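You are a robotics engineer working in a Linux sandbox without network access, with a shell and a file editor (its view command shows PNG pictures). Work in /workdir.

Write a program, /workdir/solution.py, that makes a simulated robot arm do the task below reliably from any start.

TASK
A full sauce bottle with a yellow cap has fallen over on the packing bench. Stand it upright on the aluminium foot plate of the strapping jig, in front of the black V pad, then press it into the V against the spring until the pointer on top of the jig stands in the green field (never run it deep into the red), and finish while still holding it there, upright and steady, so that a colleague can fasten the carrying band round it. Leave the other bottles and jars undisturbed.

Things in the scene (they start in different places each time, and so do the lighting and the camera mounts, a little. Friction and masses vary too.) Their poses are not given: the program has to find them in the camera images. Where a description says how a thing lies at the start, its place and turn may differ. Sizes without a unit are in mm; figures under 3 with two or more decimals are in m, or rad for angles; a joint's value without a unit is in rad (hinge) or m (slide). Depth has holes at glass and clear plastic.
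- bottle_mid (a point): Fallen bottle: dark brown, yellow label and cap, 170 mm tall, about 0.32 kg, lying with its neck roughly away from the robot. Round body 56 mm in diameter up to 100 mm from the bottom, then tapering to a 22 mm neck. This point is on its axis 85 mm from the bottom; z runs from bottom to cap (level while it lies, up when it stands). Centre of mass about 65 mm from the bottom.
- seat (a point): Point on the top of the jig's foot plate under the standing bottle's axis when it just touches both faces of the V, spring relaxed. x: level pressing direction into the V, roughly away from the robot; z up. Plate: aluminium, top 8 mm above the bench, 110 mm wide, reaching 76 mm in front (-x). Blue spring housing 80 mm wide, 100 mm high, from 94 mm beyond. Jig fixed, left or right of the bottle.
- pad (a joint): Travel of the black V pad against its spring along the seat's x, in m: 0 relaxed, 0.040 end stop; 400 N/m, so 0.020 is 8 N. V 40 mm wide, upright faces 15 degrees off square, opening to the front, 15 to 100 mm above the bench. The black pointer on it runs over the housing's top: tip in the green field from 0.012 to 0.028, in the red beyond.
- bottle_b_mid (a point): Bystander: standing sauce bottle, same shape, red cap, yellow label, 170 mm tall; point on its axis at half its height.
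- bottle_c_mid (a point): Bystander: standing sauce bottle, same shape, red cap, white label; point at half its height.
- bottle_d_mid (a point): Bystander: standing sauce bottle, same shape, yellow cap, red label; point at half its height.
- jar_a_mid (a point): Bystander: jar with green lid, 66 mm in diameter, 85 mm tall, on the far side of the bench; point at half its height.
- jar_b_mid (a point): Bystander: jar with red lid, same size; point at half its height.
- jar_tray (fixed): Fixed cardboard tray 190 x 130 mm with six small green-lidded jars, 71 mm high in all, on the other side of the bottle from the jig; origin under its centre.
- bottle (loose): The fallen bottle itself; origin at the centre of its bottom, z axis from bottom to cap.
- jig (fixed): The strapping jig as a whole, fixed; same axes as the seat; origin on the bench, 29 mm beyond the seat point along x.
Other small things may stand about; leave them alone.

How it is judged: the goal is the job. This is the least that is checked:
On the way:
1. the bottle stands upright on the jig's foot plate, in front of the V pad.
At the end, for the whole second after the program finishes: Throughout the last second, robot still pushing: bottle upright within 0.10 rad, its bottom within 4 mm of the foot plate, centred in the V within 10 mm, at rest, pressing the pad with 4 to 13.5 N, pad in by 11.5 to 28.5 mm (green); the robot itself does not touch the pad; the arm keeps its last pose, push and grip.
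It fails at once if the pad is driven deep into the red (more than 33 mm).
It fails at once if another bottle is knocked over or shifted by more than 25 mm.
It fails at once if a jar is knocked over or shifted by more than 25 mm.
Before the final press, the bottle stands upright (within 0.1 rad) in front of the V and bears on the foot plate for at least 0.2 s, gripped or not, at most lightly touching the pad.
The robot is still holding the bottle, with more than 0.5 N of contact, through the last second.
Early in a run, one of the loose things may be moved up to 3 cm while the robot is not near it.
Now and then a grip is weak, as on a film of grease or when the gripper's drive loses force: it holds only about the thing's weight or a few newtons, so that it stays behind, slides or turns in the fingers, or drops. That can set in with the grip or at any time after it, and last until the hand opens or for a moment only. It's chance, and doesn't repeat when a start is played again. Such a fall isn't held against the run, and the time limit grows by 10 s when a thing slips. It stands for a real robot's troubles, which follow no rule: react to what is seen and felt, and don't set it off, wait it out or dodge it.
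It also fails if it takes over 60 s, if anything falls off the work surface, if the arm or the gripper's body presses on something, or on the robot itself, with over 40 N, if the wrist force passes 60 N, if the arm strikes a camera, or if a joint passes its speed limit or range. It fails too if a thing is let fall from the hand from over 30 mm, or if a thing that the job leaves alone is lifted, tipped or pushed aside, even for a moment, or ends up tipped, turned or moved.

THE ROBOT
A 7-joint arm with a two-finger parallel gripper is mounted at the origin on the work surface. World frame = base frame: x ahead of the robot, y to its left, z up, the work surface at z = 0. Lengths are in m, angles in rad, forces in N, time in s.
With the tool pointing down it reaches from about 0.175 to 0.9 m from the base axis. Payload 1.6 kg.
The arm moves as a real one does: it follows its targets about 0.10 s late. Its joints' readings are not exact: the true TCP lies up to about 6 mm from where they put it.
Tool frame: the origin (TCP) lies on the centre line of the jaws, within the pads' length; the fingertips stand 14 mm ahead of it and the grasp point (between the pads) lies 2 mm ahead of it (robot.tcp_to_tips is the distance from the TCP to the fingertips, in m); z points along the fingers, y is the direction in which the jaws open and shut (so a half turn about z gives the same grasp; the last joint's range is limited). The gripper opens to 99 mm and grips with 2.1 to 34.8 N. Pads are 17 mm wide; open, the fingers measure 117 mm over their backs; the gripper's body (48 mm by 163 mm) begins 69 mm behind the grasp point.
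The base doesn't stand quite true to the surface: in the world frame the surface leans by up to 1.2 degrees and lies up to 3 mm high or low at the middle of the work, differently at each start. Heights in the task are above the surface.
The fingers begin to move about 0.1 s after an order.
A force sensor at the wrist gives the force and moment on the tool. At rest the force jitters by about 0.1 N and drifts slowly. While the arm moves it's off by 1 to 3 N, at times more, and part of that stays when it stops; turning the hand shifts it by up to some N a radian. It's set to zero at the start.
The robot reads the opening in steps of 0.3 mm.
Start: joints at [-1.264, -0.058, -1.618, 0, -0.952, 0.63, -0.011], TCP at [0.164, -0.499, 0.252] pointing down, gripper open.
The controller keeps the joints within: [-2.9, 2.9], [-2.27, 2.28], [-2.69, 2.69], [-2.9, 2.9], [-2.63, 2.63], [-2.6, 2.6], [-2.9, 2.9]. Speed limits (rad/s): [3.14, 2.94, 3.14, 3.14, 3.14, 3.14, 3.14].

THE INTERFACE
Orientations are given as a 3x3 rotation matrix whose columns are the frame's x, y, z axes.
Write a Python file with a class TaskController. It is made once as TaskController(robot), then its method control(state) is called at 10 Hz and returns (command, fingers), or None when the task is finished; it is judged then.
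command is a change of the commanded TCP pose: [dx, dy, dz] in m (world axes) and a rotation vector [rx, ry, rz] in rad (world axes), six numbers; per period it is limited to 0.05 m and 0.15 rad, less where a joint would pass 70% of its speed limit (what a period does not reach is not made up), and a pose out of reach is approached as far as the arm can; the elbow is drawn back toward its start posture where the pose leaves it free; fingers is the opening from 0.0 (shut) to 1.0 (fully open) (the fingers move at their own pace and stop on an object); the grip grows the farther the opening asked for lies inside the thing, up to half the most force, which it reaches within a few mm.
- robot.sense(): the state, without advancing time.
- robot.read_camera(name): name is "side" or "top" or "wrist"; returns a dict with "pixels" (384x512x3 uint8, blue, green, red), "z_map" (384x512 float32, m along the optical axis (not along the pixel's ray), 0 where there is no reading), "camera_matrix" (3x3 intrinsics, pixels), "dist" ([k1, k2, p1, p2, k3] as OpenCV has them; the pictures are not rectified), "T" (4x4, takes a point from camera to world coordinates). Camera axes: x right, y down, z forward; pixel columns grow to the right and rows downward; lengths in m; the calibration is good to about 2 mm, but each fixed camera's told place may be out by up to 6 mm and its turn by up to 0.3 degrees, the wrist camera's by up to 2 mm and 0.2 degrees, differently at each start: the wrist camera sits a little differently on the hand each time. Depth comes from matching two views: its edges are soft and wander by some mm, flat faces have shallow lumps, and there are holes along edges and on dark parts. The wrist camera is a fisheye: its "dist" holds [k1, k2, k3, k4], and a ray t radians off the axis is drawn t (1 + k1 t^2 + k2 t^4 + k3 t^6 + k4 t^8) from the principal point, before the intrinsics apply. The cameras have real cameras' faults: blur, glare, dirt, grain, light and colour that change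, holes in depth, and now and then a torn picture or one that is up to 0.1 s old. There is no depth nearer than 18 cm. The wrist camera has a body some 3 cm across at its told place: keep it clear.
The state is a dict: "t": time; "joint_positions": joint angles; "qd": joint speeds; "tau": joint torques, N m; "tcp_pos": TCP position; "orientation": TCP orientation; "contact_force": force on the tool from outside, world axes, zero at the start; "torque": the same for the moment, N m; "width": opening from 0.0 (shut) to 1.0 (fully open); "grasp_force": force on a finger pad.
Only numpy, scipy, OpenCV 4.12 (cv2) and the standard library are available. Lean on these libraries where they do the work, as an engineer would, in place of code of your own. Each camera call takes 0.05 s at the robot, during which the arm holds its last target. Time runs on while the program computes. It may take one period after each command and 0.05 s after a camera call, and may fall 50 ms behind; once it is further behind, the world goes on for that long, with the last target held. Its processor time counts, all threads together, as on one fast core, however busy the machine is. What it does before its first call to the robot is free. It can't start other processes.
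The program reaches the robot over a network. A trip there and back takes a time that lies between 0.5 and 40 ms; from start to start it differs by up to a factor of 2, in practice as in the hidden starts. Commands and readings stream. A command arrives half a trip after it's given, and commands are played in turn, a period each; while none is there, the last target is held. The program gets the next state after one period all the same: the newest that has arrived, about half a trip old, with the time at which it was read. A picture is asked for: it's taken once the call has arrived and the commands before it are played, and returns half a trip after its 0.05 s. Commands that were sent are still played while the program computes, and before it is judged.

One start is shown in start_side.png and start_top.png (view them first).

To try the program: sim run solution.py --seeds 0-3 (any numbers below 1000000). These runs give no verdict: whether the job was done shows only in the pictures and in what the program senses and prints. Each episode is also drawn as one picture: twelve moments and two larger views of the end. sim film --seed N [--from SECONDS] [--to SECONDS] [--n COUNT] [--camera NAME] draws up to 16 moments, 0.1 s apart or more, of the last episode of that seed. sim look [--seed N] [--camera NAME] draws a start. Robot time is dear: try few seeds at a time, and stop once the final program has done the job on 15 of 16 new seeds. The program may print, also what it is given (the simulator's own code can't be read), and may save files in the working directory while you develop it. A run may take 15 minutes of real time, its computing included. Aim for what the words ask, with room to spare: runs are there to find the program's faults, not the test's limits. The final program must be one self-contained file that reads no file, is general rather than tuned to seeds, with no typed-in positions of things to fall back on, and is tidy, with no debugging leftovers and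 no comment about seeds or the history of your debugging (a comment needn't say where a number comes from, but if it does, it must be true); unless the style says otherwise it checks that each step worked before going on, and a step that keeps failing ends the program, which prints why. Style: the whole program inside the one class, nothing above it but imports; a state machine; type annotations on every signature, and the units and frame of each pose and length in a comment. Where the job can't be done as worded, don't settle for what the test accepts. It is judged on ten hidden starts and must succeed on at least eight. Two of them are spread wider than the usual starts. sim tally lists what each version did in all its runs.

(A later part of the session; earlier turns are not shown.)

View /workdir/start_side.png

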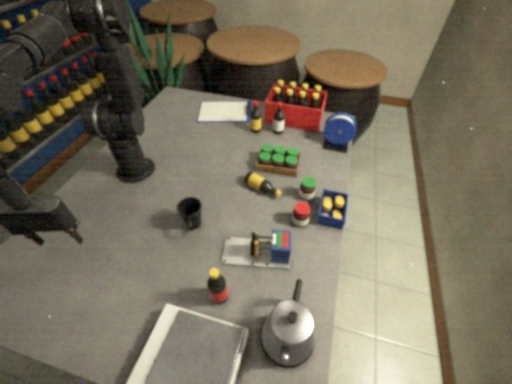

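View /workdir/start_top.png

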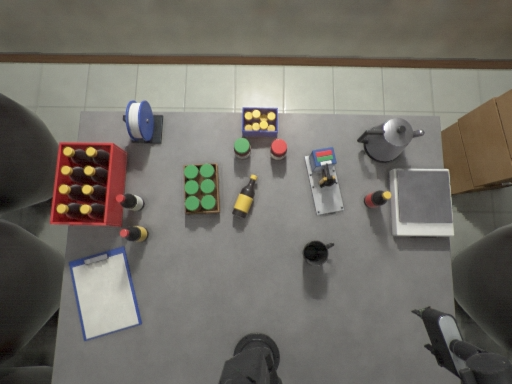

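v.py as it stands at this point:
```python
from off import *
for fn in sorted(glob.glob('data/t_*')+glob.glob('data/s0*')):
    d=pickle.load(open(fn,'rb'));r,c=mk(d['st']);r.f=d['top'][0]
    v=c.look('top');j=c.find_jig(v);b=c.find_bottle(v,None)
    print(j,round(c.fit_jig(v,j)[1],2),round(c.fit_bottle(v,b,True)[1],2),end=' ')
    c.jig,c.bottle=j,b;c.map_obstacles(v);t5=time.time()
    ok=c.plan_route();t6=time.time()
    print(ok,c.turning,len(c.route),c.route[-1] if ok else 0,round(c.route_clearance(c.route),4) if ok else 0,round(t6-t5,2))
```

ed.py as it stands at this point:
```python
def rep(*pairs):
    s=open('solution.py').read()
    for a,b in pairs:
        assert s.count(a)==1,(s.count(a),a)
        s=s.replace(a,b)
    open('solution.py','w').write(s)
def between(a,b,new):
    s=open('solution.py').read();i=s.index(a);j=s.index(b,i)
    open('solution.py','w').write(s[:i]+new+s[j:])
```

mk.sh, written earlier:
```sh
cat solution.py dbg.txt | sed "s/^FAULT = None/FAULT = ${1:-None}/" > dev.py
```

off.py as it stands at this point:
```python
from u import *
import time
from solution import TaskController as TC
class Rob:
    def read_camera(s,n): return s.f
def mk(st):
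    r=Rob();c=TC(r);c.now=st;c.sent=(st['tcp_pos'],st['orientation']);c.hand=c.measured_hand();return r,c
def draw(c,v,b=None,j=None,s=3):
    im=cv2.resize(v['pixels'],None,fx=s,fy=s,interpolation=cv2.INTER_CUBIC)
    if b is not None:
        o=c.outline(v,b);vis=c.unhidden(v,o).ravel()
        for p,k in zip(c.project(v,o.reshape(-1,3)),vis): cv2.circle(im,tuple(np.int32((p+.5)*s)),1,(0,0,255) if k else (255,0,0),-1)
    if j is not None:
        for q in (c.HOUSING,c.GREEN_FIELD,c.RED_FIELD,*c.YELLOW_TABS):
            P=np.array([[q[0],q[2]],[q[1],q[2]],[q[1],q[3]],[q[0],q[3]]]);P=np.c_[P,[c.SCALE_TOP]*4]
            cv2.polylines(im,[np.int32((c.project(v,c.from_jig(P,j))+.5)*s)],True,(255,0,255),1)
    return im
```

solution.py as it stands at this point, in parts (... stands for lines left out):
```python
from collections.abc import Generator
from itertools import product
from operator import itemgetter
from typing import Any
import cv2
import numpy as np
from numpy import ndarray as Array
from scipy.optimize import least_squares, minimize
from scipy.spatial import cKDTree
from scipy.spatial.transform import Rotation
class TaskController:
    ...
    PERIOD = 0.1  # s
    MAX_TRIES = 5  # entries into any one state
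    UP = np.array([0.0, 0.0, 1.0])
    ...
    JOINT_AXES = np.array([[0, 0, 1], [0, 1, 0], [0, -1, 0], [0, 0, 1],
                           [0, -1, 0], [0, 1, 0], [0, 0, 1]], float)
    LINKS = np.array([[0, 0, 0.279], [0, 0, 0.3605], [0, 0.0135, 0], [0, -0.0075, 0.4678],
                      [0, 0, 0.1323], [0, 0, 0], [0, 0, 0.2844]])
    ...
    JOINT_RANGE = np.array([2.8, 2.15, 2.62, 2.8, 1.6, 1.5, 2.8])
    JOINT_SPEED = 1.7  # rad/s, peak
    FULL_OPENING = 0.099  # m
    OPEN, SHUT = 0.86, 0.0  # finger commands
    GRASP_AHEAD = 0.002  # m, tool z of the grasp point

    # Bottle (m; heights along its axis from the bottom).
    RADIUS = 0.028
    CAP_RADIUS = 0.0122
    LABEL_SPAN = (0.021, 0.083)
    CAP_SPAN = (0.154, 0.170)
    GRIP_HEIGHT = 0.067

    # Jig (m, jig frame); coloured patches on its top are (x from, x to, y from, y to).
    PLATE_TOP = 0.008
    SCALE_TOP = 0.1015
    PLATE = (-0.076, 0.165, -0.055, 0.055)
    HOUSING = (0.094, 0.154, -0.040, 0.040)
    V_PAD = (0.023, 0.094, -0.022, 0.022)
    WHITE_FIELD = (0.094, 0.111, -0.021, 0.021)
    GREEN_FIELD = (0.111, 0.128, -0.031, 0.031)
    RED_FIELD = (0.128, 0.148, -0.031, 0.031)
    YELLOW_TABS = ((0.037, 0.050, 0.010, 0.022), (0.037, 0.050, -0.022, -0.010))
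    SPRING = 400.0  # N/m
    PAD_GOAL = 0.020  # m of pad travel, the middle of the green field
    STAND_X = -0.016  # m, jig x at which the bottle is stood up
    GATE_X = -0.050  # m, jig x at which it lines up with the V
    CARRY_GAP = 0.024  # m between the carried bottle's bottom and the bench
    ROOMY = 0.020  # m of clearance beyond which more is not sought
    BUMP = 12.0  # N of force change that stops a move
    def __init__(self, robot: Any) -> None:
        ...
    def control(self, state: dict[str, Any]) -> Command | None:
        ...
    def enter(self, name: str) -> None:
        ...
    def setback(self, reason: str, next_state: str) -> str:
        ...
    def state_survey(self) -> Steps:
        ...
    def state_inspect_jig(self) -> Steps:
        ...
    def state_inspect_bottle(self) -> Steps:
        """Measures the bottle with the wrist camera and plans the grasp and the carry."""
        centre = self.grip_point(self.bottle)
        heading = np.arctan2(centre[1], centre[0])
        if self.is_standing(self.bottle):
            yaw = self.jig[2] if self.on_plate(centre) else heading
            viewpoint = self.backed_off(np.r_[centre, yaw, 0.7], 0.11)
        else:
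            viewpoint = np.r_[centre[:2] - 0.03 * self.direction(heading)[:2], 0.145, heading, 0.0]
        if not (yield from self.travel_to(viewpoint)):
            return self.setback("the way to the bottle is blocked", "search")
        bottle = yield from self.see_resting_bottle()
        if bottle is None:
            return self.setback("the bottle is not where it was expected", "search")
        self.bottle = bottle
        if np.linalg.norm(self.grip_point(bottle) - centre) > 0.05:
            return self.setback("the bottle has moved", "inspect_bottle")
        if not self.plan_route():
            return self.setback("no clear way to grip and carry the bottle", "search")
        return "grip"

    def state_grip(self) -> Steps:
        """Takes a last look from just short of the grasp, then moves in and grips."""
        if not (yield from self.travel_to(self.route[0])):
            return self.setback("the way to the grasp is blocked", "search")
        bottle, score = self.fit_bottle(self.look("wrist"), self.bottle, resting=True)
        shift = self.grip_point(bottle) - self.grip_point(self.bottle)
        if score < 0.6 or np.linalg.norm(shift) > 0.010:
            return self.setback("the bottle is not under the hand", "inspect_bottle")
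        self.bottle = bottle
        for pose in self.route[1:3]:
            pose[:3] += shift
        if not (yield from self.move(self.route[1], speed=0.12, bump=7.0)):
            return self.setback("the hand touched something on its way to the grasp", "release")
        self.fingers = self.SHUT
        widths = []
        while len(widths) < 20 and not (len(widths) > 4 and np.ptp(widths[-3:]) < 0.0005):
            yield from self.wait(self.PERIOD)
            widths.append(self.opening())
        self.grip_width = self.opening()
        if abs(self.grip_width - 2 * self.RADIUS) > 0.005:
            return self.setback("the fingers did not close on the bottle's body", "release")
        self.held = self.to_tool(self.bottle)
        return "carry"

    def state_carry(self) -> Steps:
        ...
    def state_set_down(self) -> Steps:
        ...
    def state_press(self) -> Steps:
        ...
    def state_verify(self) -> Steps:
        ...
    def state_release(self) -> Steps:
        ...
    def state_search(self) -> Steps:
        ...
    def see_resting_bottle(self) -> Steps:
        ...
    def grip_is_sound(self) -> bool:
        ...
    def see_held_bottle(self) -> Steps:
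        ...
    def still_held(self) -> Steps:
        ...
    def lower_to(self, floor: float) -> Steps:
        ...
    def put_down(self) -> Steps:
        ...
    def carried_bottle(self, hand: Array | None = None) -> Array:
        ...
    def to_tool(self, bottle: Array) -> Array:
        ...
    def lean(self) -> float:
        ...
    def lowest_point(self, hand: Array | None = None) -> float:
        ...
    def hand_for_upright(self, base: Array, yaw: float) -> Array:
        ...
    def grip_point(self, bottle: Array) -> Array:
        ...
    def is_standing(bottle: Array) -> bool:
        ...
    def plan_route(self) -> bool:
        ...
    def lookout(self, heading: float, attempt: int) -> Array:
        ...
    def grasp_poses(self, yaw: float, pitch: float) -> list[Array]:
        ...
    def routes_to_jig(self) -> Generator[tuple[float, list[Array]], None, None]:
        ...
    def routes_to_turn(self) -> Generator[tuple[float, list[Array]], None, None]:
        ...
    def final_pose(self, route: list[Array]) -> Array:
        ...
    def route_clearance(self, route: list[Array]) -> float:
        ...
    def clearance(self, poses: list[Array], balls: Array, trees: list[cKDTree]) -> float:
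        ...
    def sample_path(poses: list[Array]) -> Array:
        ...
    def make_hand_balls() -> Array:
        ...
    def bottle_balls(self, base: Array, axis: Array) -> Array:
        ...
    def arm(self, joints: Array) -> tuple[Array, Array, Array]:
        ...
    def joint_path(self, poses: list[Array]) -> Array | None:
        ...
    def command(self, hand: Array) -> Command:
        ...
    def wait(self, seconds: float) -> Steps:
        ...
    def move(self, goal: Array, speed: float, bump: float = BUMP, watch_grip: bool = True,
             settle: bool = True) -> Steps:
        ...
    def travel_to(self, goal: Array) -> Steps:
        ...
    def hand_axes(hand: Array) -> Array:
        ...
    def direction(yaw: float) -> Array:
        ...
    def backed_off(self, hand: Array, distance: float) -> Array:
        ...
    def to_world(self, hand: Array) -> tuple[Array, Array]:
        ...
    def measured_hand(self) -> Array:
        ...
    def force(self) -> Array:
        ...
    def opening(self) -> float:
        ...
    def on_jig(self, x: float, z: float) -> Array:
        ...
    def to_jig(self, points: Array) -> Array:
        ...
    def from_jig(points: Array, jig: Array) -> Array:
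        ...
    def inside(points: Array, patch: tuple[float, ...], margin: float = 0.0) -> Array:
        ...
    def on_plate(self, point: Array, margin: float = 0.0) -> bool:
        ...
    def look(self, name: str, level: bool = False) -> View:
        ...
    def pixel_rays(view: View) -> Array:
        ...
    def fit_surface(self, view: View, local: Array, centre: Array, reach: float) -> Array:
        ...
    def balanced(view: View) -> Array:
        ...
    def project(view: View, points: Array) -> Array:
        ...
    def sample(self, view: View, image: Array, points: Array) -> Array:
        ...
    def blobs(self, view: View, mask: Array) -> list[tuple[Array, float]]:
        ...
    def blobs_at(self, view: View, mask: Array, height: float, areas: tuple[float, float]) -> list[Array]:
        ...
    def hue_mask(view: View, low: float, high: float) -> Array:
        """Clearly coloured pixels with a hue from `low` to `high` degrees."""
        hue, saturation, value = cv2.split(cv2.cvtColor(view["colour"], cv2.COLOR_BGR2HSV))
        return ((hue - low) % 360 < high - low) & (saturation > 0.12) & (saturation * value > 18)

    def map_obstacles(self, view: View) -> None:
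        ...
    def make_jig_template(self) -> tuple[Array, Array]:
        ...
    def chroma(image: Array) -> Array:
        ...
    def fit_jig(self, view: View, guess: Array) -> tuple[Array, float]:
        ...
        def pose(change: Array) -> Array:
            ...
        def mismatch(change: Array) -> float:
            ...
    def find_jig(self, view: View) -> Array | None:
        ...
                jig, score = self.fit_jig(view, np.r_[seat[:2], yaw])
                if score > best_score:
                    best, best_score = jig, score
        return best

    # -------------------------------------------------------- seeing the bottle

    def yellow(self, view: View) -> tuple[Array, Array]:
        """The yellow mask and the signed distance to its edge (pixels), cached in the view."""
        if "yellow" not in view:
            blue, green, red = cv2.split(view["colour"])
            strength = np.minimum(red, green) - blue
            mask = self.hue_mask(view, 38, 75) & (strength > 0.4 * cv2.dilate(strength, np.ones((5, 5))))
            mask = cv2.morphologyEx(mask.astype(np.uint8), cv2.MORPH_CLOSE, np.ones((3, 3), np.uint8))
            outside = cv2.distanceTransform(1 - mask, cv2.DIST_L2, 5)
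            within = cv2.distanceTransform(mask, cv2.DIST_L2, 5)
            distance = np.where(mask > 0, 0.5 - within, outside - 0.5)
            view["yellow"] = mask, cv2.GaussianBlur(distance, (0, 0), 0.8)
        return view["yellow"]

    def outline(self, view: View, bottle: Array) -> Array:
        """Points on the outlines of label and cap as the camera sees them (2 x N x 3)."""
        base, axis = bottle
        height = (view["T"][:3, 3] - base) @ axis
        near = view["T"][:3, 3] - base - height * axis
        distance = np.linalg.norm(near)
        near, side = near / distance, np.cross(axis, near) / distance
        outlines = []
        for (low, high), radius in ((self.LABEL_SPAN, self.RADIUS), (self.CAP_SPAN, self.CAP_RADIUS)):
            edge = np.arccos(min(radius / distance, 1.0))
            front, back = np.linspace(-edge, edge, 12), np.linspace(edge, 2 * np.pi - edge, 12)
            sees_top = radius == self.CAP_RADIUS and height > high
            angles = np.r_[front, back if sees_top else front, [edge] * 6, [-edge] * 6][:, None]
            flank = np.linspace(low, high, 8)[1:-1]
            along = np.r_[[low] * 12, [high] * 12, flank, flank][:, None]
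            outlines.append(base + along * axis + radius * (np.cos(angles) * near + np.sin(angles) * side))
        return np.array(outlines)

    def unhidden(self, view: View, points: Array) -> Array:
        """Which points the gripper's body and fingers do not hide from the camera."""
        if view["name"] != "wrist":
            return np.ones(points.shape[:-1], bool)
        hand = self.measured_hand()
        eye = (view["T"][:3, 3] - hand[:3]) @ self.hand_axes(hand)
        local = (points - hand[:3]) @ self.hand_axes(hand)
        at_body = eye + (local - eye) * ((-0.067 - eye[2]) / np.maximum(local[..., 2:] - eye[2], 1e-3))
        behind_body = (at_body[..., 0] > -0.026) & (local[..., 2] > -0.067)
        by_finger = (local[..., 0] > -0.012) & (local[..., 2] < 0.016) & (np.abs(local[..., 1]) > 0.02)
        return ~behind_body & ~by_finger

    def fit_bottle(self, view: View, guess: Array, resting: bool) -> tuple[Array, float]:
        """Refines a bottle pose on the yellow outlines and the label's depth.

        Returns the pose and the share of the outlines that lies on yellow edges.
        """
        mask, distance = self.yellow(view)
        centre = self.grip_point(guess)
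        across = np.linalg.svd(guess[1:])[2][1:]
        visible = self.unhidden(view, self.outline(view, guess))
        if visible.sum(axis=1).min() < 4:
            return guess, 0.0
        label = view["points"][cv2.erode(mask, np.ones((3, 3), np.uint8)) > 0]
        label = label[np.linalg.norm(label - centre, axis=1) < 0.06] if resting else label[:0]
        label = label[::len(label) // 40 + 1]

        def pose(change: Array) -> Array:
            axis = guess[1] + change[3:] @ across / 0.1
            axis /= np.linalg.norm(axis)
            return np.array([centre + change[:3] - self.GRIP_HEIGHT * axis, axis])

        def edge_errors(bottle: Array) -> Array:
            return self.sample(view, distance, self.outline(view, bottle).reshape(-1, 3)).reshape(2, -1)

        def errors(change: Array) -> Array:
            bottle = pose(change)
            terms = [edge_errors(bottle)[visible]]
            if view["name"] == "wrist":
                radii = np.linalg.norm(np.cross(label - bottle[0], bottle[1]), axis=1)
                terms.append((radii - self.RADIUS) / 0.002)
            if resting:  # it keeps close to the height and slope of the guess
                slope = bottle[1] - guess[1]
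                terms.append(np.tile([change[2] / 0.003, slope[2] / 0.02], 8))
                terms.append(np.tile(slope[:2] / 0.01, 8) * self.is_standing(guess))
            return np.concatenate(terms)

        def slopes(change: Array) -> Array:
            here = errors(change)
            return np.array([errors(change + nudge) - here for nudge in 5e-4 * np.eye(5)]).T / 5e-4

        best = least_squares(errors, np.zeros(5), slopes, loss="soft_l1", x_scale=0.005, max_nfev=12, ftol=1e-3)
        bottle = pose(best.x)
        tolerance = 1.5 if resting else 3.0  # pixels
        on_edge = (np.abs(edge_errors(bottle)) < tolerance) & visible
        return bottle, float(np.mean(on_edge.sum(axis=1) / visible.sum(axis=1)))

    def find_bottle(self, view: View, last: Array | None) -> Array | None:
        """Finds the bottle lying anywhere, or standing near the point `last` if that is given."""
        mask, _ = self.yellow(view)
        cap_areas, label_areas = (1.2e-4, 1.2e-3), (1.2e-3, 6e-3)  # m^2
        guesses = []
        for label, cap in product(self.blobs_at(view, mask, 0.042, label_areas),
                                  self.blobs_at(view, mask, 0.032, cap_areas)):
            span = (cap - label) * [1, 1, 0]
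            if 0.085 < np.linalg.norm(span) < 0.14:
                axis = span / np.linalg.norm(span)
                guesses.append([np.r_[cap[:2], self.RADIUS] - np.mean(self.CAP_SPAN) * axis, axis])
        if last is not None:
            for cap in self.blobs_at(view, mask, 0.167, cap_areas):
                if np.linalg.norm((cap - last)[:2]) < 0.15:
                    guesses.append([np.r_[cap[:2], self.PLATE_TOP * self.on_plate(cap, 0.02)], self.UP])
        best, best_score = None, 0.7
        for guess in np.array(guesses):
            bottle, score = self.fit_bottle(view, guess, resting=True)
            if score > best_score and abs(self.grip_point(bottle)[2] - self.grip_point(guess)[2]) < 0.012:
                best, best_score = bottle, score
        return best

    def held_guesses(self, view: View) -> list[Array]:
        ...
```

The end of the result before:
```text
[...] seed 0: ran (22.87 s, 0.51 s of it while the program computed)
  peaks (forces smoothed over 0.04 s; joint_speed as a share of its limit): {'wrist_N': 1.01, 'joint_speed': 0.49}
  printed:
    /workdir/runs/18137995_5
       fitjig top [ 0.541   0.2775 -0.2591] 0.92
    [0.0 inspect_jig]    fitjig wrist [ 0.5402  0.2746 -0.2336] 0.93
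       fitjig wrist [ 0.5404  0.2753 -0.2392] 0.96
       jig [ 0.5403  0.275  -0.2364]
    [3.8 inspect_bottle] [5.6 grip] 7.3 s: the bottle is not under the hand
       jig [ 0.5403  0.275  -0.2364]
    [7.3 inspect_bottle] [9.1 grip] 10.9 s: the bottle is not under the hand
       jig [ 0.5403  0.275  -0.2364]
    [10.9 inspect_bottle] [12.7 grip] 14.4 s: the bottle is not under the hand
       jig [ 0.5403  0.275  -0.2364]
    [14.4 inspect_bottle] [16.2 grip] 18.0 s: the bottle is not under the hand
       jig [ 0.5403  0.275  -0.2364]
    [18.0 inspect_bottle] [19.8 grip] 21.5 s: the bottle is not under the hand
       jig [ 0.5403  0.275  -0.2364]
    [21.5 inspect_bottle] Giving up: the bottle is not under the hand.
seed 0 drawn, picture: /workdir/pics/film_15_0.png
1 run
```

```bash
cd /workdir; cat >> off.py <<'E'
def load(fn):
    d=pickle.load(open(fn,'rb'));r,c=mk(d['now']);c.bench=d['bench'];c.hand=d['hand'];c.jig=d['jig'];c.bottle=d['bottle'];c.held=d['held']
    r.f=dict(d['v'],T=d['bench']@d['T']);return c,c.look(d['name']),d
E
cat > v.py <<'E'
from off import *
import sys
ims=[]
for fn in sorted(glob.glob('runs/18137995_5/*wrist*'))[3:6]:
    c,v,d=load(fn);b,s=c.fit_bottle(v,c.bottle,True);print(fn,s,(b-c.bottle).ravel())
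    m=cv2.resize(c.yellow(v)[0]*255,None,fx=3,fy=3)
    ims.append(np.vstack([draw(c,v,b)[200:850,500:1050],np.dstack([m]*3)[200:850,500:1050]]))
cv2.imwrite('pics/v.png',np.hstack(ims))
E
python3 v.py
```

View /workdir/pics/v.png

```text
runs/18137995_5/06_inspect_bottle_wrist.pkl 1.0 [ 0.0008 -0.0197  0.0002  0.0001 -0.0031 -0.0054]
runs/18137995_5/07_grip_wrist.pkl 0.2222222222222222 [-0.0114 -0.0015 -0.0007 -0.0006  0.0007 -0.03  ]
runs/18137995_5/08_inspect_bottle_wrist.pkl 0.9583333333333333 [-0.0007 -0.0005  0.0002 -0.     -0.0009 -0.0064]
```

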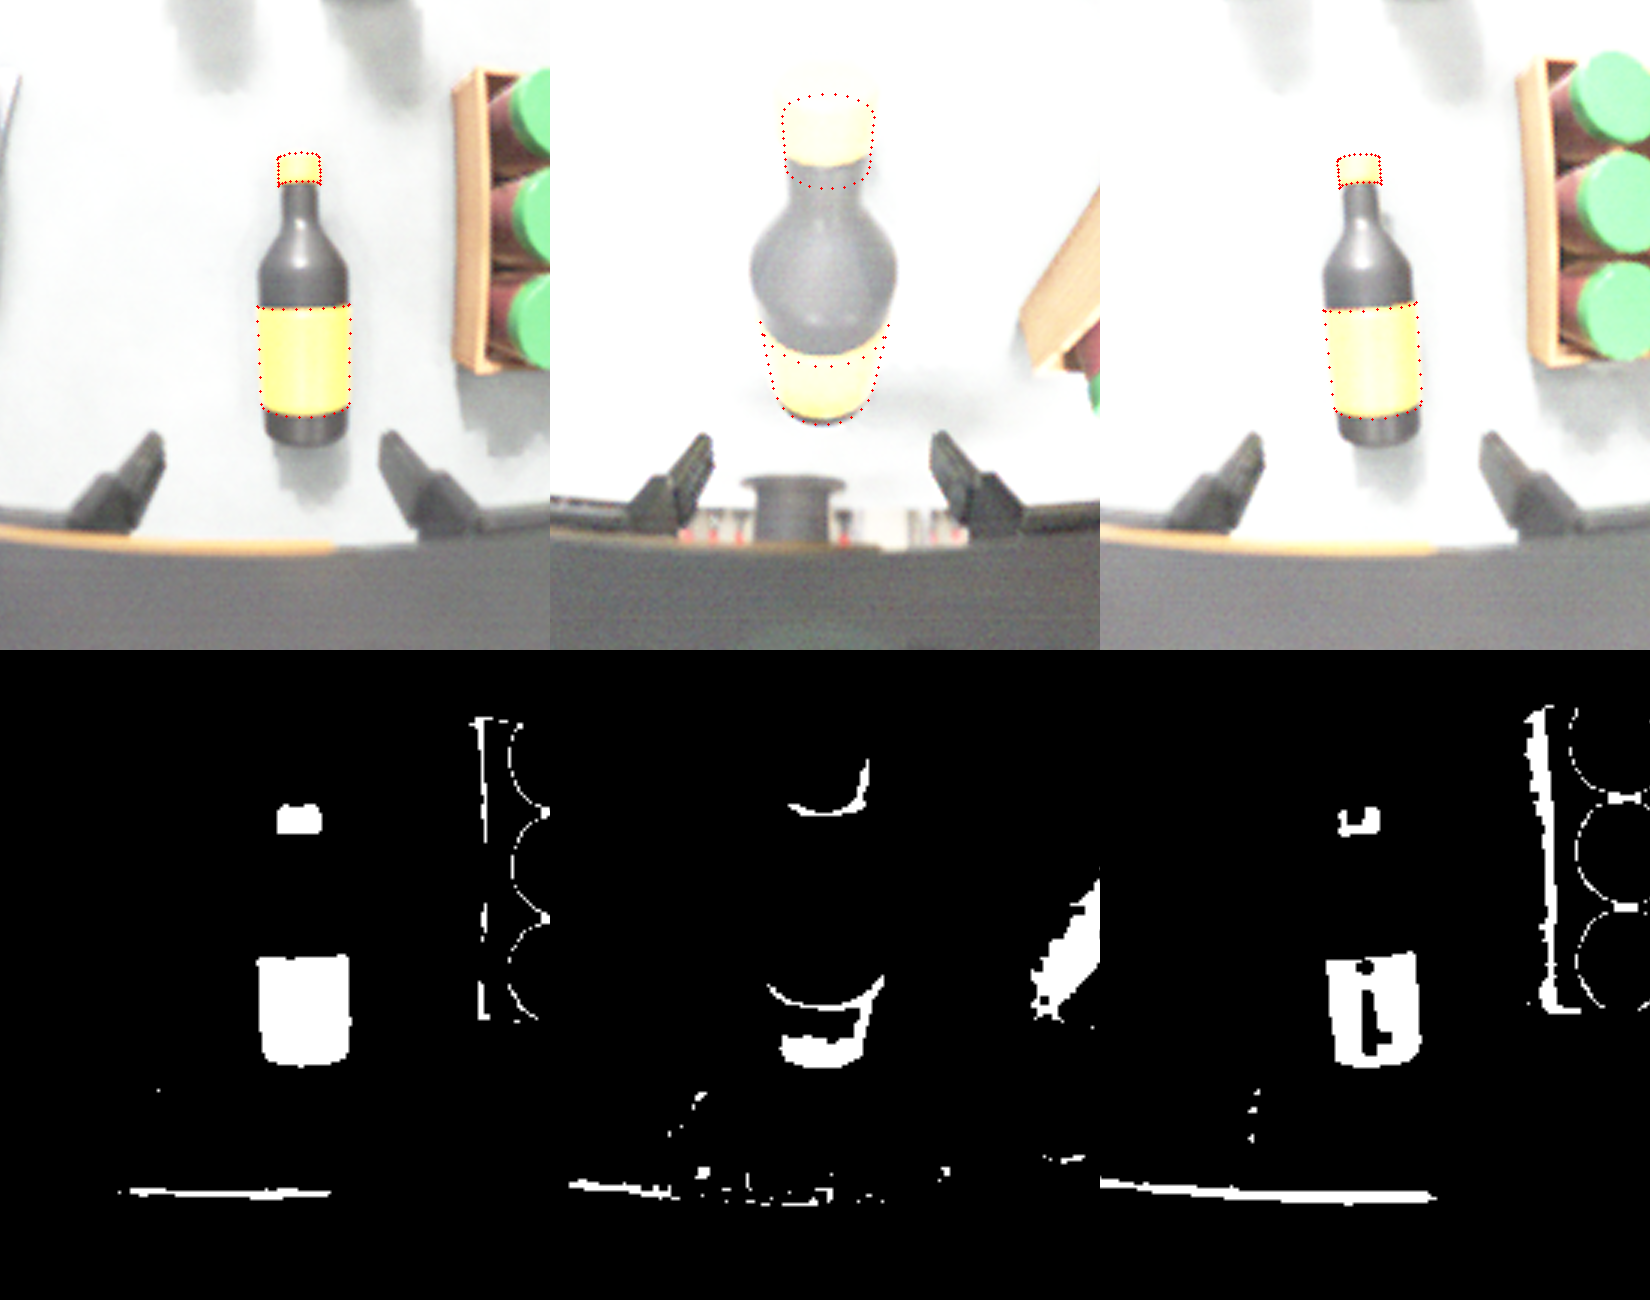

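```bash
cd /workdir; cat > v.py <<'E'
from off import *
for fn,pts in zip(sorted(glob.glob('runs/18137995_5/*wrist*'))[4:6],([(190,258),(110,258),(95,258),(80,258),(140,258),(110,230)],[(185,256),(185,246),(123,253),(185,230)])):
    c,v,d=load(fn)
    for p in pts: print(p,v['pixels'][p],v['colour'][p],cv2.cvtColor(v['colour'],cv2.COLOR_BGR2HSV)[p])
ims=[]
for fn in sorted(glob.glob('runs/18137995_5/*grip_wrist*')):
    c,v,d=load(fn);ims.append(v['pixels'][40:260,180:330]);p=v['pixels'].astype('f4');ims.append(np.dstack([np.clip((p[...,1:].min(2)-p[...,0])*4+64,0,255).astype('u1')]*3)[40:260,180:330])
cv2.imwrite('pics/v.png',cv2.resize(np.hstack(ims[:6]),None,fx=2,fy=2))
E
python3 v.py
```

View /workdir/pics/v.png

```text
(190, 258) [232 255 255] [231.9992 255.     255.    ] [ 60.       0.0902 255.    ]
(110, 258) [243 255 255] [242.6895 255.     255.    ] [ 60.       0.0483 255.    ]
(95, 258) [252 255 255] [251.5535 255.     255.    ] [ 60.       0.0135 255.    ]
(80, 258) [255 255 255] [255. 255. 255.] [  0.   0. 255.]
(140, 258) [195 196 197] [196.3608 196.8276 197.3529] [ 28.2328   0.005  197.3529]
(110, 230) [255 255 255] [255. 255. 255.] [  0.   0. 255.]
(185, 256) [230 255 255] [229.8849 255.     255.    ] [ 60.       0.0985 255.    ]
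(185, 246) [198 255 255] [198.2543 255.     255.    ] [ 60.       0.2225 255.    ]
(123, 253) [234 255 255] [231.8104 255.     255.    ] [ 60.       0.0909 255.    ]
(185, 230) [255 255 255] [255. 255. 255.] [  0.   0. 255.]
```

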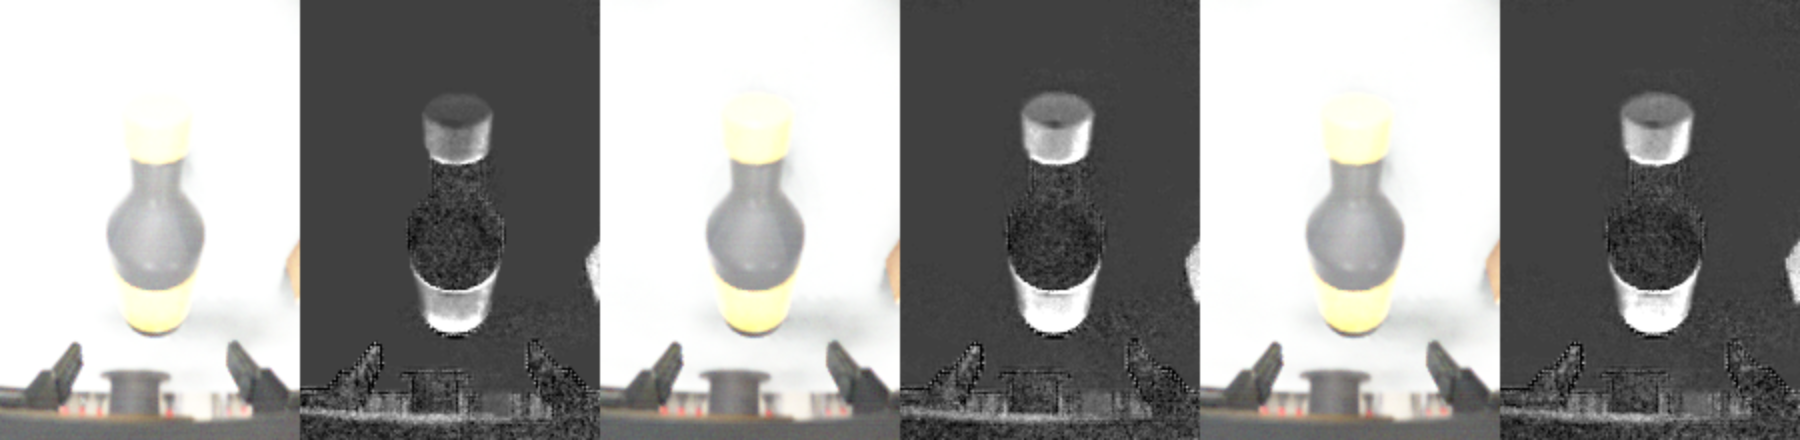

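```bash
cd /workdir; export OMP_NUM_THREADS=1 OPENBLAS_NUM_THREADS=1; python3 - <<'E'
from ed import *
between('    def yellow(self','    def unhidden','''    def yellow(self, view: View) -> tuple[Array, Array]:
        """A mask of the yellow things, and an image of yellowness and brightness (cached in the view)."""
        if "yellow" not in view:
            blue, green, red = cv2.split(view["colour"])
            raw_blue, raw_green, raw_red = cv2.split(view["pixels"].astype(np.float32))
            strength = np.minimum(red, green) - blue - np.maximum(0.0, red - green - 0.3 * (red - blue))
            # Overexposed yellow is nearly white, but then it is also free of grain.
            raw = np.minimum(raw_red, raw_green)
            strength += 3 * np.clip((raw - 240) / 14, 0, 1) * np.clip(np.minimum(strength, raw - raw_blue), 0, None)
            strength = np.clip(strength - np.maximum(0.0, green - red), 0, 100)
            mask = (strength > np.maximum(18, 0.12 * red)) & (strength > 0.4 * cv2.dilate(strength, np.ones((5, 5))))
            mask = cv2.morphologyEx(mask.astype(np.uint8), cv2.MORPH_OPEN, np.ones((2, 2), np.uint8))
            view["yellow"] = mask, np.dstack([strength, (red + green) / 2])
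        return view["yellow"]

    def outline(self, view: View, bottle: Array) -> tuple[Array, Array, Array, Array]:
        """The bottle's edges as the camera sees them, one row per sample.

        Returns points, the edge's direction, a direction across it, and the signs of the
        step in yellowness and in brightness that is met on crossing it that way.
        """
        base, axis = bottle
        height = (view["T"][:3, 3] - base) @ axis
        near = view["T"][:3, 3] - base - height * axis
        distance = np.linalg.norm(near)
        near, side = near / distance, np.cross(axis, near) / distance
        leaves_yellow, darkens, brightens = (-1.0, 0.0), (0.0, -1.0), (0.0, 1.0)
        rows = []  # height, radius, angle from the near side, way across a rim (0: a flank), flank slope, signs
        for along, radius, way, signs in ((self.LABEL_SPAN[0], self.RADIUS, -1, darkens),
                                          (self.LABEL_SPAN[1], self.RADIUS, 1, darkens),
                                          (self.CAP_SPAN[0], self.CAP_RADIUS, -1, darkens),
                                          (self.CAP_SPAN[1], self.CAP_RADIUS, 1, leaves_yellow)):
            middle = np.pi if along == self.CAP_SPAN[1] and height > along else 0.0
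            rows += [(along, radius, middle + angle, way, 0.0, *signs) for angle in np.linspace(-0.85, 0.85, 9)]
        taper = (self.NECK_RADIUS - self.RADIUS) / np.ptp(self.SHOULDER_SPAN)
        for span, count, radii, slope, signs in (
                (self.LABEL_SPAN, 5, (self.RADIUS,) * 2, 0.0, leaves_yellow),
                ((self.LABEL_SPAN[1], self.SHOULDER_SPAN[0]), 3, (self.RADIUS,) * 2, 0.0, brightens),
                (self.SHOULDER_SPAN, 3, (self.RADIUS, self.NECK_RADIUS), taper, brightens),
                ((0.140, self.CAP_SPAN[0]), 2, (self.NECK_RADIUS,) * 2, 0.0, brightens),
                (self.CAP_SPAN, 4, (self.CAP_RADIUS,) * 2, 0.0, leaves_yellow)):
            for along in np.linspace(*span, count + 2)[1:-1]:
                radius = np.interp(along, span, radii)
                cosine = (radius + slope * (height - along)) / distance
                if abs(cosine) < 0.9:
                    rows += [(along, radius, turn * np.arccos(cosine), 0, slope, *signs) for turn in (-1, 1)]
        table = np.array(rows)
        along, radius, angle, way, slope = table.T[:5, :, None]
        outward = np.cos(angle) * near + np.sin(angle) * side
        return (base + along * axis + radius * outward,
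                np.where(way == 0, axis + slope * outward, np.cross(axis, outward)),
                np.where(way == 0, outward - slope * axis, way * axis), table[:, 5:])

    def match_edges(self, view: View, bottle: Array, reach: int) -> tuple[Array, Array, Array, Array]:
        """Looks for each visible outline point's edge within `reach` pixels.

        Returns the points, their normals in the picture, the pixel positions of the
        edges, and whether one was found.
        """
        edges = self.outline(view, bottle)
        points, along, across, signs = (part[self.unhidden(view, edges[0])] for part in edges)
        if len(points) < 20:
            return points, points[:, :2], points[:, :2], np.zeros(len(points), bool)
        nudged = np.vstack([points, points + 1e-3 * along, points + 1e-3 * across])
        pixels, ahead, aside = self.project(view, nudged).reshape(3, -1, 2)
        normals = (ahead - pixels)[:, ::-1] * [1, -1]
        normals *= np.copysign(1 / (np.linalg.norm(normals, axis=1) + 1e-9),
                               np.sum(normals * (aside - pixels), axis=1))[:, None]
        offsets = np.arange(-reach - 1, reach + 1.1, 0.25)
        lines = (pixels[:, None] + offsets[:, None] * normals[:, None]).astype(np.float32)
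        profiles = np.sum(cv2.remap(self.yellow(view)[1], lines, None, cv2.INTER_LINEAR) * signs[:, None], axis=2)
        steps, offsets = profiles[:, 8:] - profiles[:, :-8], offsets[4:-4]
        best = np.argmax(steps * (1 - 0.4 * (offsets / reach) ** 2), axis=1)
        found = (steps[np.arange(len(best)), best] > 7) & (best > 0) & (best < len(offsets) - 1)
        return points, normals, pixels + offsets[best, None] * normals, found

''')
between('    def fit_bottle','    def find_bottle','''    def fit_bottle(self, view: View, guess: Array, resting: bool) -> tuple[Array, float]:
        """Refines a bottle pose on its edges; returns it with the share of the edges that match.

        A resting bottle is kept near the guess's height and slope, and the wrist camera's
        depth on the label is used too.
        """
        centre = self.grip_point(guess)
        across = np.linalg.svd(guess[1:])[2][1:]
        label = np.zeros((0, 3))
        if resting and view["name"] == "wrist":
            label = view["points"][cv2.erode(self.yellow(view)[0], np.ones((5, 5), np.uint8)) > 0]
            label = label[np.linalg.norm(label - centre, axis=1) < 0.055]
            label = label[::len(label) // 40 + 1]

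        def motion(change: Array, points: Array) -> Array:
            """Shifts points by change[:3] and tips them about the grip point by change[3:] (m per 0.1 m)."""
            return (points - centre) @ cv2.Rodrigues(change[3:] @ across / 0.1)[0].T + centre + change[:3]

        def pose(change: Array) -> Array:
            base, tip = motion(change, np.array([guess[0], guess[0] + guess[1]]))
            return np.array([base, tip - base])

        def errors(change: Array, points: Array, normals: Array, targets: Array) -> Array:
            base, axis = pose(change)
            terms = [np.sum((self.project(view, motion(change, points)) - targets) * normals, axis=1),
                     (np.linalg.norm(np.cross(label - base, axis), axis=1) - self.RADIUS) / 0.002, change / 0.02]
            if resting:
                tipped = (axis - guess[1]) / ([0.01] * 3 if self.is_standing(guess) else [np.inf, np.inf, 0.03])
                terms.append(np.tile([change[2] / 0.004, *tipped], 8))
            return np.concatenate(terms)

        change = np.zeros(5)
        for reach in (10, 6, 3) if view["name"] == "wrist" else (4, 3):
            points, normals, targets, found = self.match_edges(view, pose(change), reach)
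            if found.sum() < 15:
                return guess, 0.0
            unmoved = (points[found] - centre - change[:3]) @ cv2.Rodrigues(change[3:] @ across / 0.1)[0] + centre
            change = least_squares(errors, change, args=(unmoved, normals[found], targets[found]),
                                   loss="soft_l1", x_scale=0.005, max_nfev=6, ftol=1e-2).x
        points, normals, targets, found = self.match_edges(view, pose(change), 3)
        if not found.any():
            return guess, 0.0
        misses = np.abs(np.sum((self.project(view, points) - targets) * normals, axis=1))
        return pose(change), float(np.mean(found & (misses < 1.5)))

''')
rep(('''    CAP_RADIUS = 0.0122
''','''    NECK_RADIUS = 0.011
    CAP_RADIUS = 0.0122
    SHOULDER_SPAN = (0.102, 0.131)
'''),('cv2.COLOR_BGR2HSV))\n        return ((hue','cv2.COLOR_BGR2HSV))\n        return ((hue'))
s=open('off.py').read()
s=s.replace("""        o=c.outline(v,b);vis=c.unhidden(v,o).ravel()
        for p,k in zip(c.project(v,o.reshape(-1,3)),vis): cv2.circle(im,tuple(np.int32((p+.5)*s)),1,(0,0,255) if k else (255,0,0),-1)""","""        o,n,t,f=c.match_edges(v,b,3)
        for p,q,k in zip(c.project(v,o),t,f):
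            if k: cv2.circle(im,tuple(np.int32((q+.5)*s)),1,(0,200,0),-1)
            cv2.circle(im,tuple(np.int32((p+.5)*s)),1,(0,0,255) if k else (255,0,0),-1)""")
open('off.py','w').write(s)
E
cat > top.py <<'E'
from off import *
for fn in sorted(glob.glob('data/t_*')+glob.glob('data/s0*')):
    d=pickle.load(open(fn,'rb'));r,c=mk(d['st'])
    for n in ('top','side'):
        r.f=d[n][0];v=c.look(n);t=time.time();b=c.find_bottle(v,None)
        print(n,None if b is None else (b.ravel(),round(c.fit_bottle(v,b,True)[1],2)),round(time.time()-t,2),end=' ')
    print()
E
python3 top.py
cat > v.py <<'E'
from off import *
import sys
ims=[]
for fn in sorted(glob.glob('runs/18137995_5/*wrist*'))[4:]:
    c,v,d=load(fn);t=time.time();b,s=c.fit_bottle(v,c.bottle,True);print(fn,round(s,2),b.ravel(),time.time()-t, c.find_bottle(v,None) is not None)
    m=cv2.resize(c.yellow(v)[0]*255,None,fx=4,fy=4)
    ims.append(np.vstack([draw(c,v,b,s=4)[300:900,800:1250],np.dstack([m]*3)[300:900,800:1250]]))
cv2.imwrite('pics/v.png',np.hstack(ims[:4]))
E
python3 v.py
```

View /workdir/pics/v.png

```text
top (array([ 0.4332, -0.0023,  0.0279,  0.9988,  0.0485, -0.0028]), 1.0) 0.09 side (array([ 0.429 , -0.0042,  0.0278,  0.9992,  0.0407,  0.0008]), 0.97) 0.09 
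top (array([ 0.4655, -0.09  ,  0.028 ,  0.9963,  0.0856, -0.0038]), 1.0) 0.09 side (array([ 0.4692, -0.0883,  0.0279,  0.9953,  0.0966,  0.002 ]), 0.94) 0.08 
top (array([ 0.5606, -0.0288,  0.0281,  0.9714,  0.2376, -0.0045]), 0.99) 0.09 side (array([ 0.5618, -0.0304,  0.028 ,  0.9672,  0.2538, -0.0002]), 0.96) 0.09 
top (array([ 0.4853,  0.0717,  0.028 ,  0.9633, -0.2685, -0.003 ]), 0.97) 0.1 side (array([ 0.4908,  0.0619,  0.0279,  0.9639, -0.2662,  0.0012]), 0.96) 0.1 
top (array([ 0.4449, -0.0267,  0.028 ,  0.9997, -0.0243, -0.0032]), 1.0) 0.08 side (array([ 0.4472, -0.0308,  0.0279,  0.9998, -0.0202,  0.0033]), 0.94) 0.08 
top (array([ 0.4486,  0.043 ,  0.028 ,  0.9958,  0.0911, -0.0027]), 1.0) 0.08 side (array([0.4479, 0.0387, 0.0278, 0.9923, 0.124 , 0.0018]), 0.96) 0.12 
top (array([ 0.5762, -0.0255,  0.0281,  0.9568, -0.2908, -0.0025]), 1.0) 0.08 side (array([ 0.5743, -0.0285,  0.0277,  0.959 , -0.2835, -0.0002]), 0.99) 0.09 
top (array([ 0.4221, -0.0178,  0.0279,  0.9861,  0.166 , -0.0023]), 1.0) 0.09 side (array([ 0.4269, -0.0121,  0.028 ,  0.9839,  0.1789,  0.0022]), 0.93) 0.09 
top (array([ 0.4629, -0.085 ,  0.028 ,  0.888 , -0.4598, -0.0021]), 1.0) 0.09 side (array([ 0.4631, -0.0895,  0.0277,  0.8828, -0.4697,  0.0017]), 0.97) 0.1 
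top (array([ 0.4386, -0.053 ,  0.0279,  0.9997, -0.0225, -0.0033]), 0.99) 0.09 side (array([ 0.4287, -0.0525,  0.0279,  0.9998, -0.021 ,  0.0005]), 1.0) 0.15 
top (array([ 0.5371,  0.0885,  0.028 ,  0.9243,  0.3816, -0.0029]), 1.0) 0.1 side (array([ 0.5376,  0.0846,  0.0281,  0.9054,  0.4245, -0.0012]), 0.93) 0.11 
top (array([ 0.4539,  0.0593,  0.028 ,  0.9008,  0.4341, -0.0035]), 0.99) 0.11 side (array([ 0.4629,  0.0528,  0.0281,  0.8968,  0.4425, -0.0015]), 1.0) 0.16 
runs/18137995_5/07_grip_wrist.pkl 0.93 [ 0.4339 -0.0224  0.0264  0.9989  0.0479  0.0003] 0.07499980926513672 True
runs/18137995_5/08_inspect_bottle_wrist.pkl 1.0 [ 0.4341 -0.0223  0.0283  0.9988  0.0469 -0.0146] 0.058177947998046875 True
runs/18137995_5/09_inspect_bottle_wrist.pkl 1.0 [ 0.4348 -0.0216  0.0283  0.999   0.0444 -0.007 ] 0.05982184410095215 True
runs/18137995_5/10_grip_wrist.pkl 0.96 [ 0.4351 -0.0223  0.0264  0.9988  0.0478  0.0083] 0.06260061264038086 True
runs/18137995_5/11_inspect_bottle_wrist.pkl 1.0 [ 0.4348 -0.0215  0.0285  0.999   0.0433 -0.0067] 0.056822776794433594 True
runs/18137995_5/12_inspect_bottle_wrist.pkl 1.0 [ 0.4348 -0.0217  0.0282  0.999   0.0447 -0.0066] 0.05728745460510254 True
runs/18137995_5/13_grip_wrist.pkl 0.97 [ 0.435  -0.0221  0.0263  0.9989  0.046   0.0081] 0.06769776344299316 True
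runs/18137995_5/14_inspect_bottle_wrist.pkl 1.0 [ 0.4348 -0.0216  0.0282  0.999   0.0438 -0.0048] 0.058863162994384766 True
runs/18137995_5/15_inspect_bottle_wrist.pkl 1.0 [ 0.4347 -0.0218  0.0282  0.999   0.0446 -0.0053] 0.06105303764343262 True
runs/18137995_5/16_grip_wrist.pkl 0.96 [ 0.4351 -0.0224  0.0262  0.9988  0.0488  0.0088] 0.06658220291137695 True
runs/18137995_5/17_inspect_bottle_wrist.pkl 1.0 [ 0.435  -0.0221  0.0282  0.9988  0.0497 -0.0001] 0.058820247650146484 True
runs/18137995_5/18_inspect_bottle_wrist.pkl 1.0 [ 0.4348 -0.0216  0.0286  0.999   0.0448 -0.0073] 0.06452465057373047 True
runs/18137995_5/19_grip_wrist.pkl 0.96 [ 0.4351 -0.0222  0.0264  0.9988  0.0474  0.0089] 0.06216311454772949 True
```

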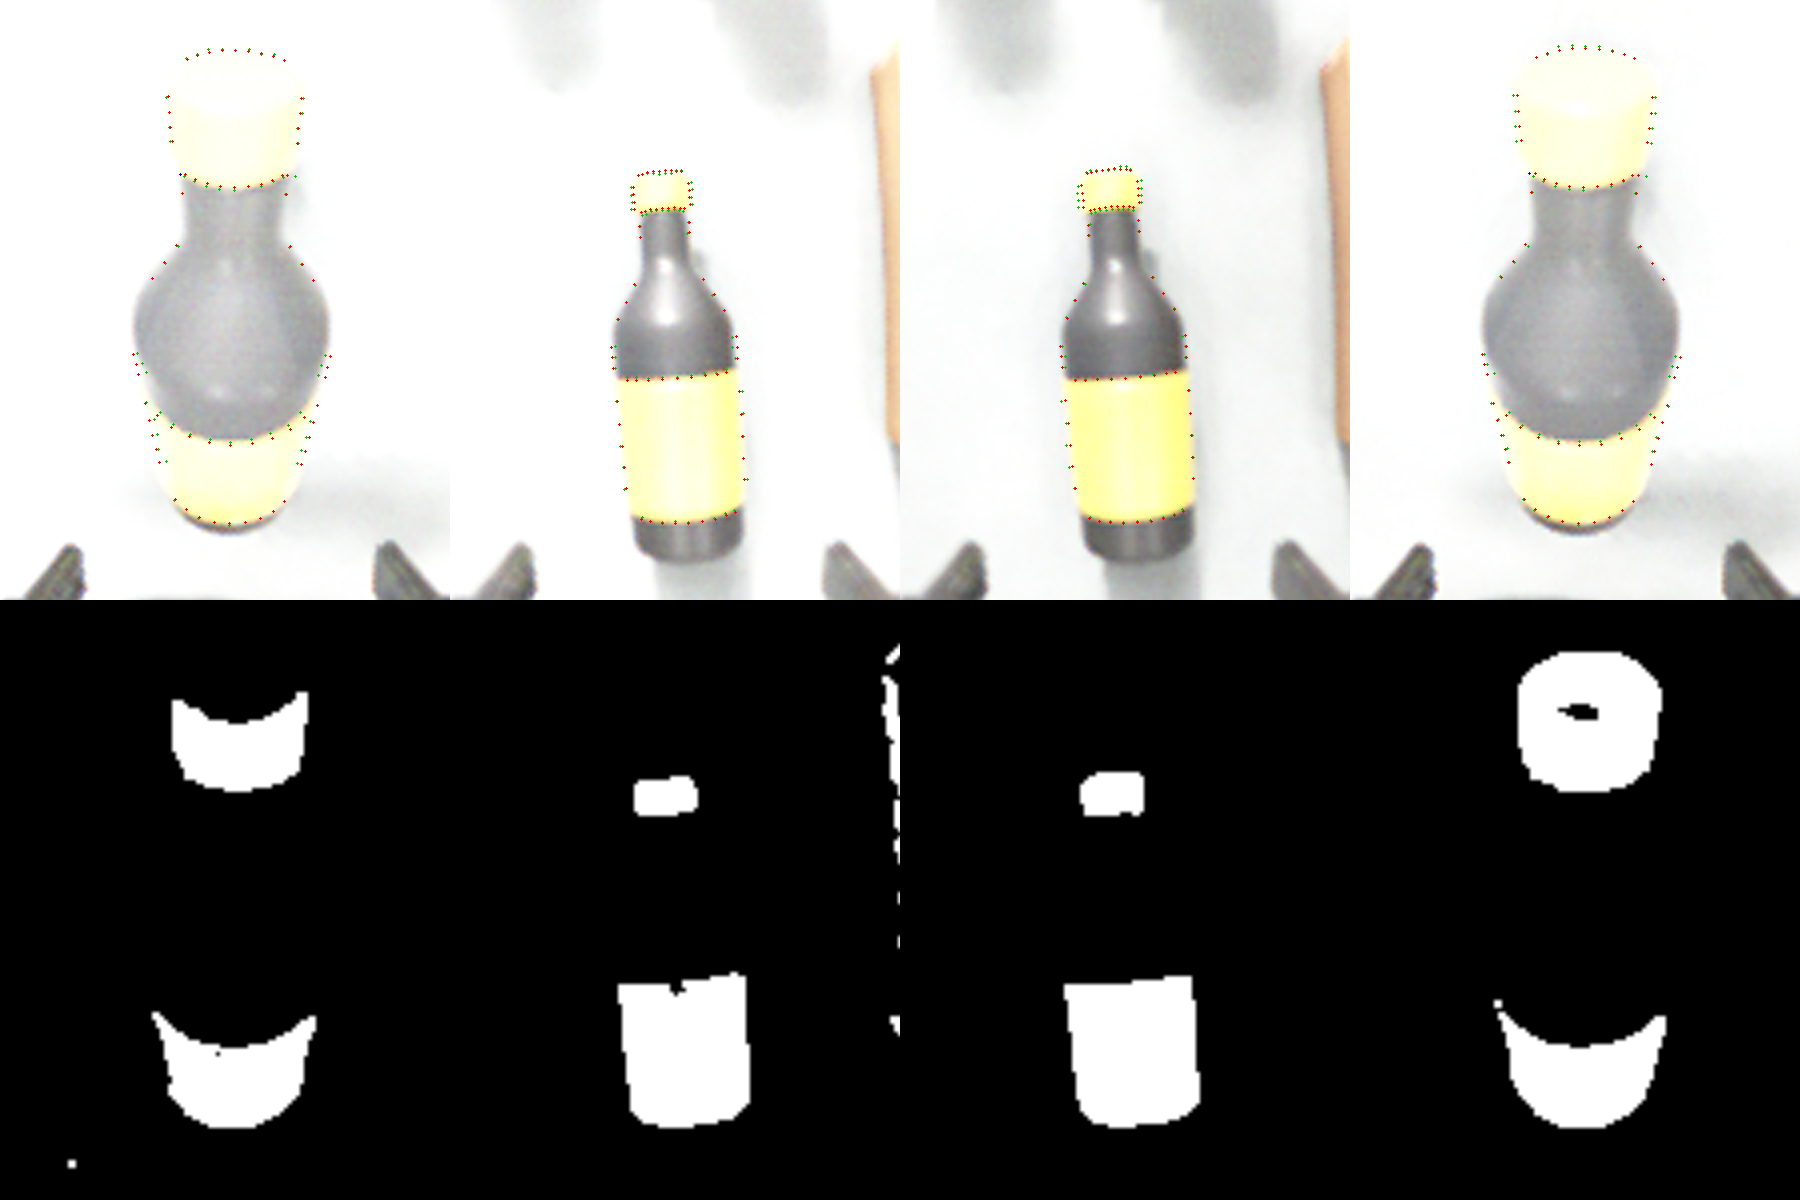

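```bash
cd /workdir; python3 - <<'E'
from ed import *
rep(('''            if score > best_score and abs(self.grip_point(bottle)[2] - self.grip_point(guess)[2]) < 0.012:
                best, best_score = bottle, score
''','''            centres = bottle[0] + np.mean([self.LABEL_SPAN, self.CAP_SPAN], axis=1)[:, None] * bottle[1]
            toward = np.cross(bottle[1], np.cross(view["T"][:3, 3] - centres[0], bottle[1]))
            faces = centres + np.outer([self.RADIUS, self.CAP_RADIUS], toward / np.linalg.norm(toward))
            both_yellow = self.sample(view, cv2.dilate(mask, np.ones((3, 3), np.uint8)), faces).all()
            on_surface = abs(self.grip_point(bottle)[2] - self.grip_point(guess)[2]) < 0.012
            if score > best_score and both_yellow and on_surface:
                best, best_score = bottle, score
'''),
('''        return pose(change), float(np.mean(found & (misses < 1.5)))
''','''        base, axis = pose(change)
        if resting and abs(axis[2]) < 0.03:  # flat on the surface
            base, axis = base + self.GRIP_HEIGHT * axis[2] * self.UP, axis * [1, 1, 0]
        elif resting and self.is_standing(guess):
            base, axis = base + self.GRIP_HEIGHT * (axis - self.UP), self.UP
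        return np.array([base, axis]), float(np.mean(found & (misses < 1.5)))
'''),
('''        self.bottle = bottle
        for pose in self.route[1:3]:''','''        bottle[0, 2] -= shift[2]  # there is no depth this close, so the earlier height stands
        shift[2] = 0.0
        self.bottle = bottle
        for pose in self.route[1:3]:'''))
E
sh mk.sh; sim run dev.py --seeds 0-1
```

```text
seed 0: ran (30.17 s, 1.1 s of it while the program computed)
  peaks (forces smoothed over 0.04 s; joint_speed as a share of its limit): {'wrist_N': 12.01, 'joint_speed': 0.49}
  printed:
    /workdir/runs/18338782_192
       fitjig top [ 0.541   0.2775 -0.2591] 0.92
    [0.0 inspect_jig]    fitjig wrist [ 0.5401  0.2747 -0.2339] 0.94
       fitjig wrist [ 0.5401  0.2751 -0.2371] 0.94
       jig [ 0.5401  0.2749 -0.2355]
    [3.9 inspect_bottle] [5.7 grip]    route 4 [ 0.4915  0.2866  0.091  -0.2355  0.72  ] room 1.0000 w 0.0552 gf 17.4 bottle [ 0.4349 -0.0224  0.0278  0.9988  0.0479  0.    ]
    [9.2 carry]    held (array([-0.0028, -0.001 , -0.0015]), array([ 0.0242,  0.0072, -0.0206]))
       held (array([-0.0016,  0.0006,  0.0005]), array([ 0.0079, -0.0086, -0.0069]))
    [12.8 set_down]    held (array([ 0.008 , -0.0003, -0.0129]), array([-0.102 , -0.002 ,  0.1036]))
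    16.6 s: the bottle does not stand upright in the fingers
    [16.6 release]    held (array([ 0.0005, -0.0035, -0.0033]), array([-0.0186,  0.0278,  0.0174]))
       jig [ 0.5401  0.2749 -0.2355]
    [19.7 inspect_bottle] [20.4 grip]    route 3 [ 0.5242  0.2792  0.0879 -0.2355  0.85  ] room 0.0196 w 0.0552 gf 17.4 bottle [0.5257 0.2788 0.0096 0.     0.     1.    ]
    [22.8 carry]    held (array([ 0.0013, -0.0022, -0.0008]), array([ 0.0006,  0.0262, -0.0001]))
    [23.3 set_down]    held (array([-0.003 ,  0.0022, -0.0027]), array([ 0.0339, -0.014 , -0.0366]))
    [25.8 press]    base [ 0.0165 -0.0003  0.0096] dF [-8.5323  0.8812  5.1   ] q [ 0.8809  0.0689 -2.1423 -1.1193 -0.6874  0.1532  1.8816]
    [28.1 verify]    held (array([ 0.0039, -0.0006, -0.0003]), array([-0.02  ,  0.0064,  0.0236]))
    Holding the bottle in the V: 8.9 N, pad in by about 19 mm.
       base [ 0.0173 -0.0003  0.0095] dF [-9.0702  0.1521  5.3456] q [ 0.8793  0.07   -2.1413 -1.1198 -0.6866  0.1529  1.8808]
    [28.7 done] 
seed 1: ran (40.53 s, 1.26 s of it while the program computed)
  peaks (forces smoothed over 0.04 s; joint_speed as a share of its limit): {'wrist_N': 4.78, 'joint_speed': 0.53}
  printed:
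    /workdir/runs/18338990_908
       fitjig top [ 0.6067 -0.2941  0.2291] 0.91
    [0.0 inspect_jig]    fitjig wrist [ 0.6121 -0.3068  0.2134] 0.97
       fitjig wrist [ 0.6121 -0.3069  0.2131] 0.96
       jig [ 0.6121 -0.3069  0.2132]
    [2.8 inspect_bottle] [4.9 grip]    route 4 [ 0.5632 -0.3174  0.131   0.2132  0.6   ] room 0.0102 w 0.0552 gf 17.4 bottle [ 0.5175  0.0543  0.0281  0.9596 -0.2814  0.    ]
    [8.6 carry]    held (array([-0.0034,  0.0005, -0.0015]), array([ 0.025 ,  0.0075, -0.0165]))
       held None
    13.0 s: the bottle slipped in the fingers
    [13.0 release]    held None
    [18.4 search]    jig [ 0.6121 -0.3069  0.2132]
    [20.2 inspect_bottle] 22.6 s: no clear way to grip and carry the bottle
    [22.6 search]    jig [ 0.6121 -0.3069  0.2132]
    [25.2 inspect_bottle] 28.1 s: no clear way to grip and carry the bottle
    [28.1 search]    jig [ 0.6121 -0.3069  0.2132]
    [30.0 inspect_bottle] 32.2 s: no clear way to grip and carry the bottle
    [32.2 search]    jig [ 0.6121 -0.3069  0.2132]
    [34.2 inspect_bottle] 36.5 s: no clear way to grip and carry the bottle
    [36.5 search]    jig [ 0.6121 -0.3069  0.2132]
    [39.1 inspect_bottle] Giving up: no clear way to grip and carry the bottle.
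seed 0 drawn, picture: /workdir/pics/film_17_0.png
seed 1 drawn, picture: /workdir/pics/film_17_1.png
2 run
```

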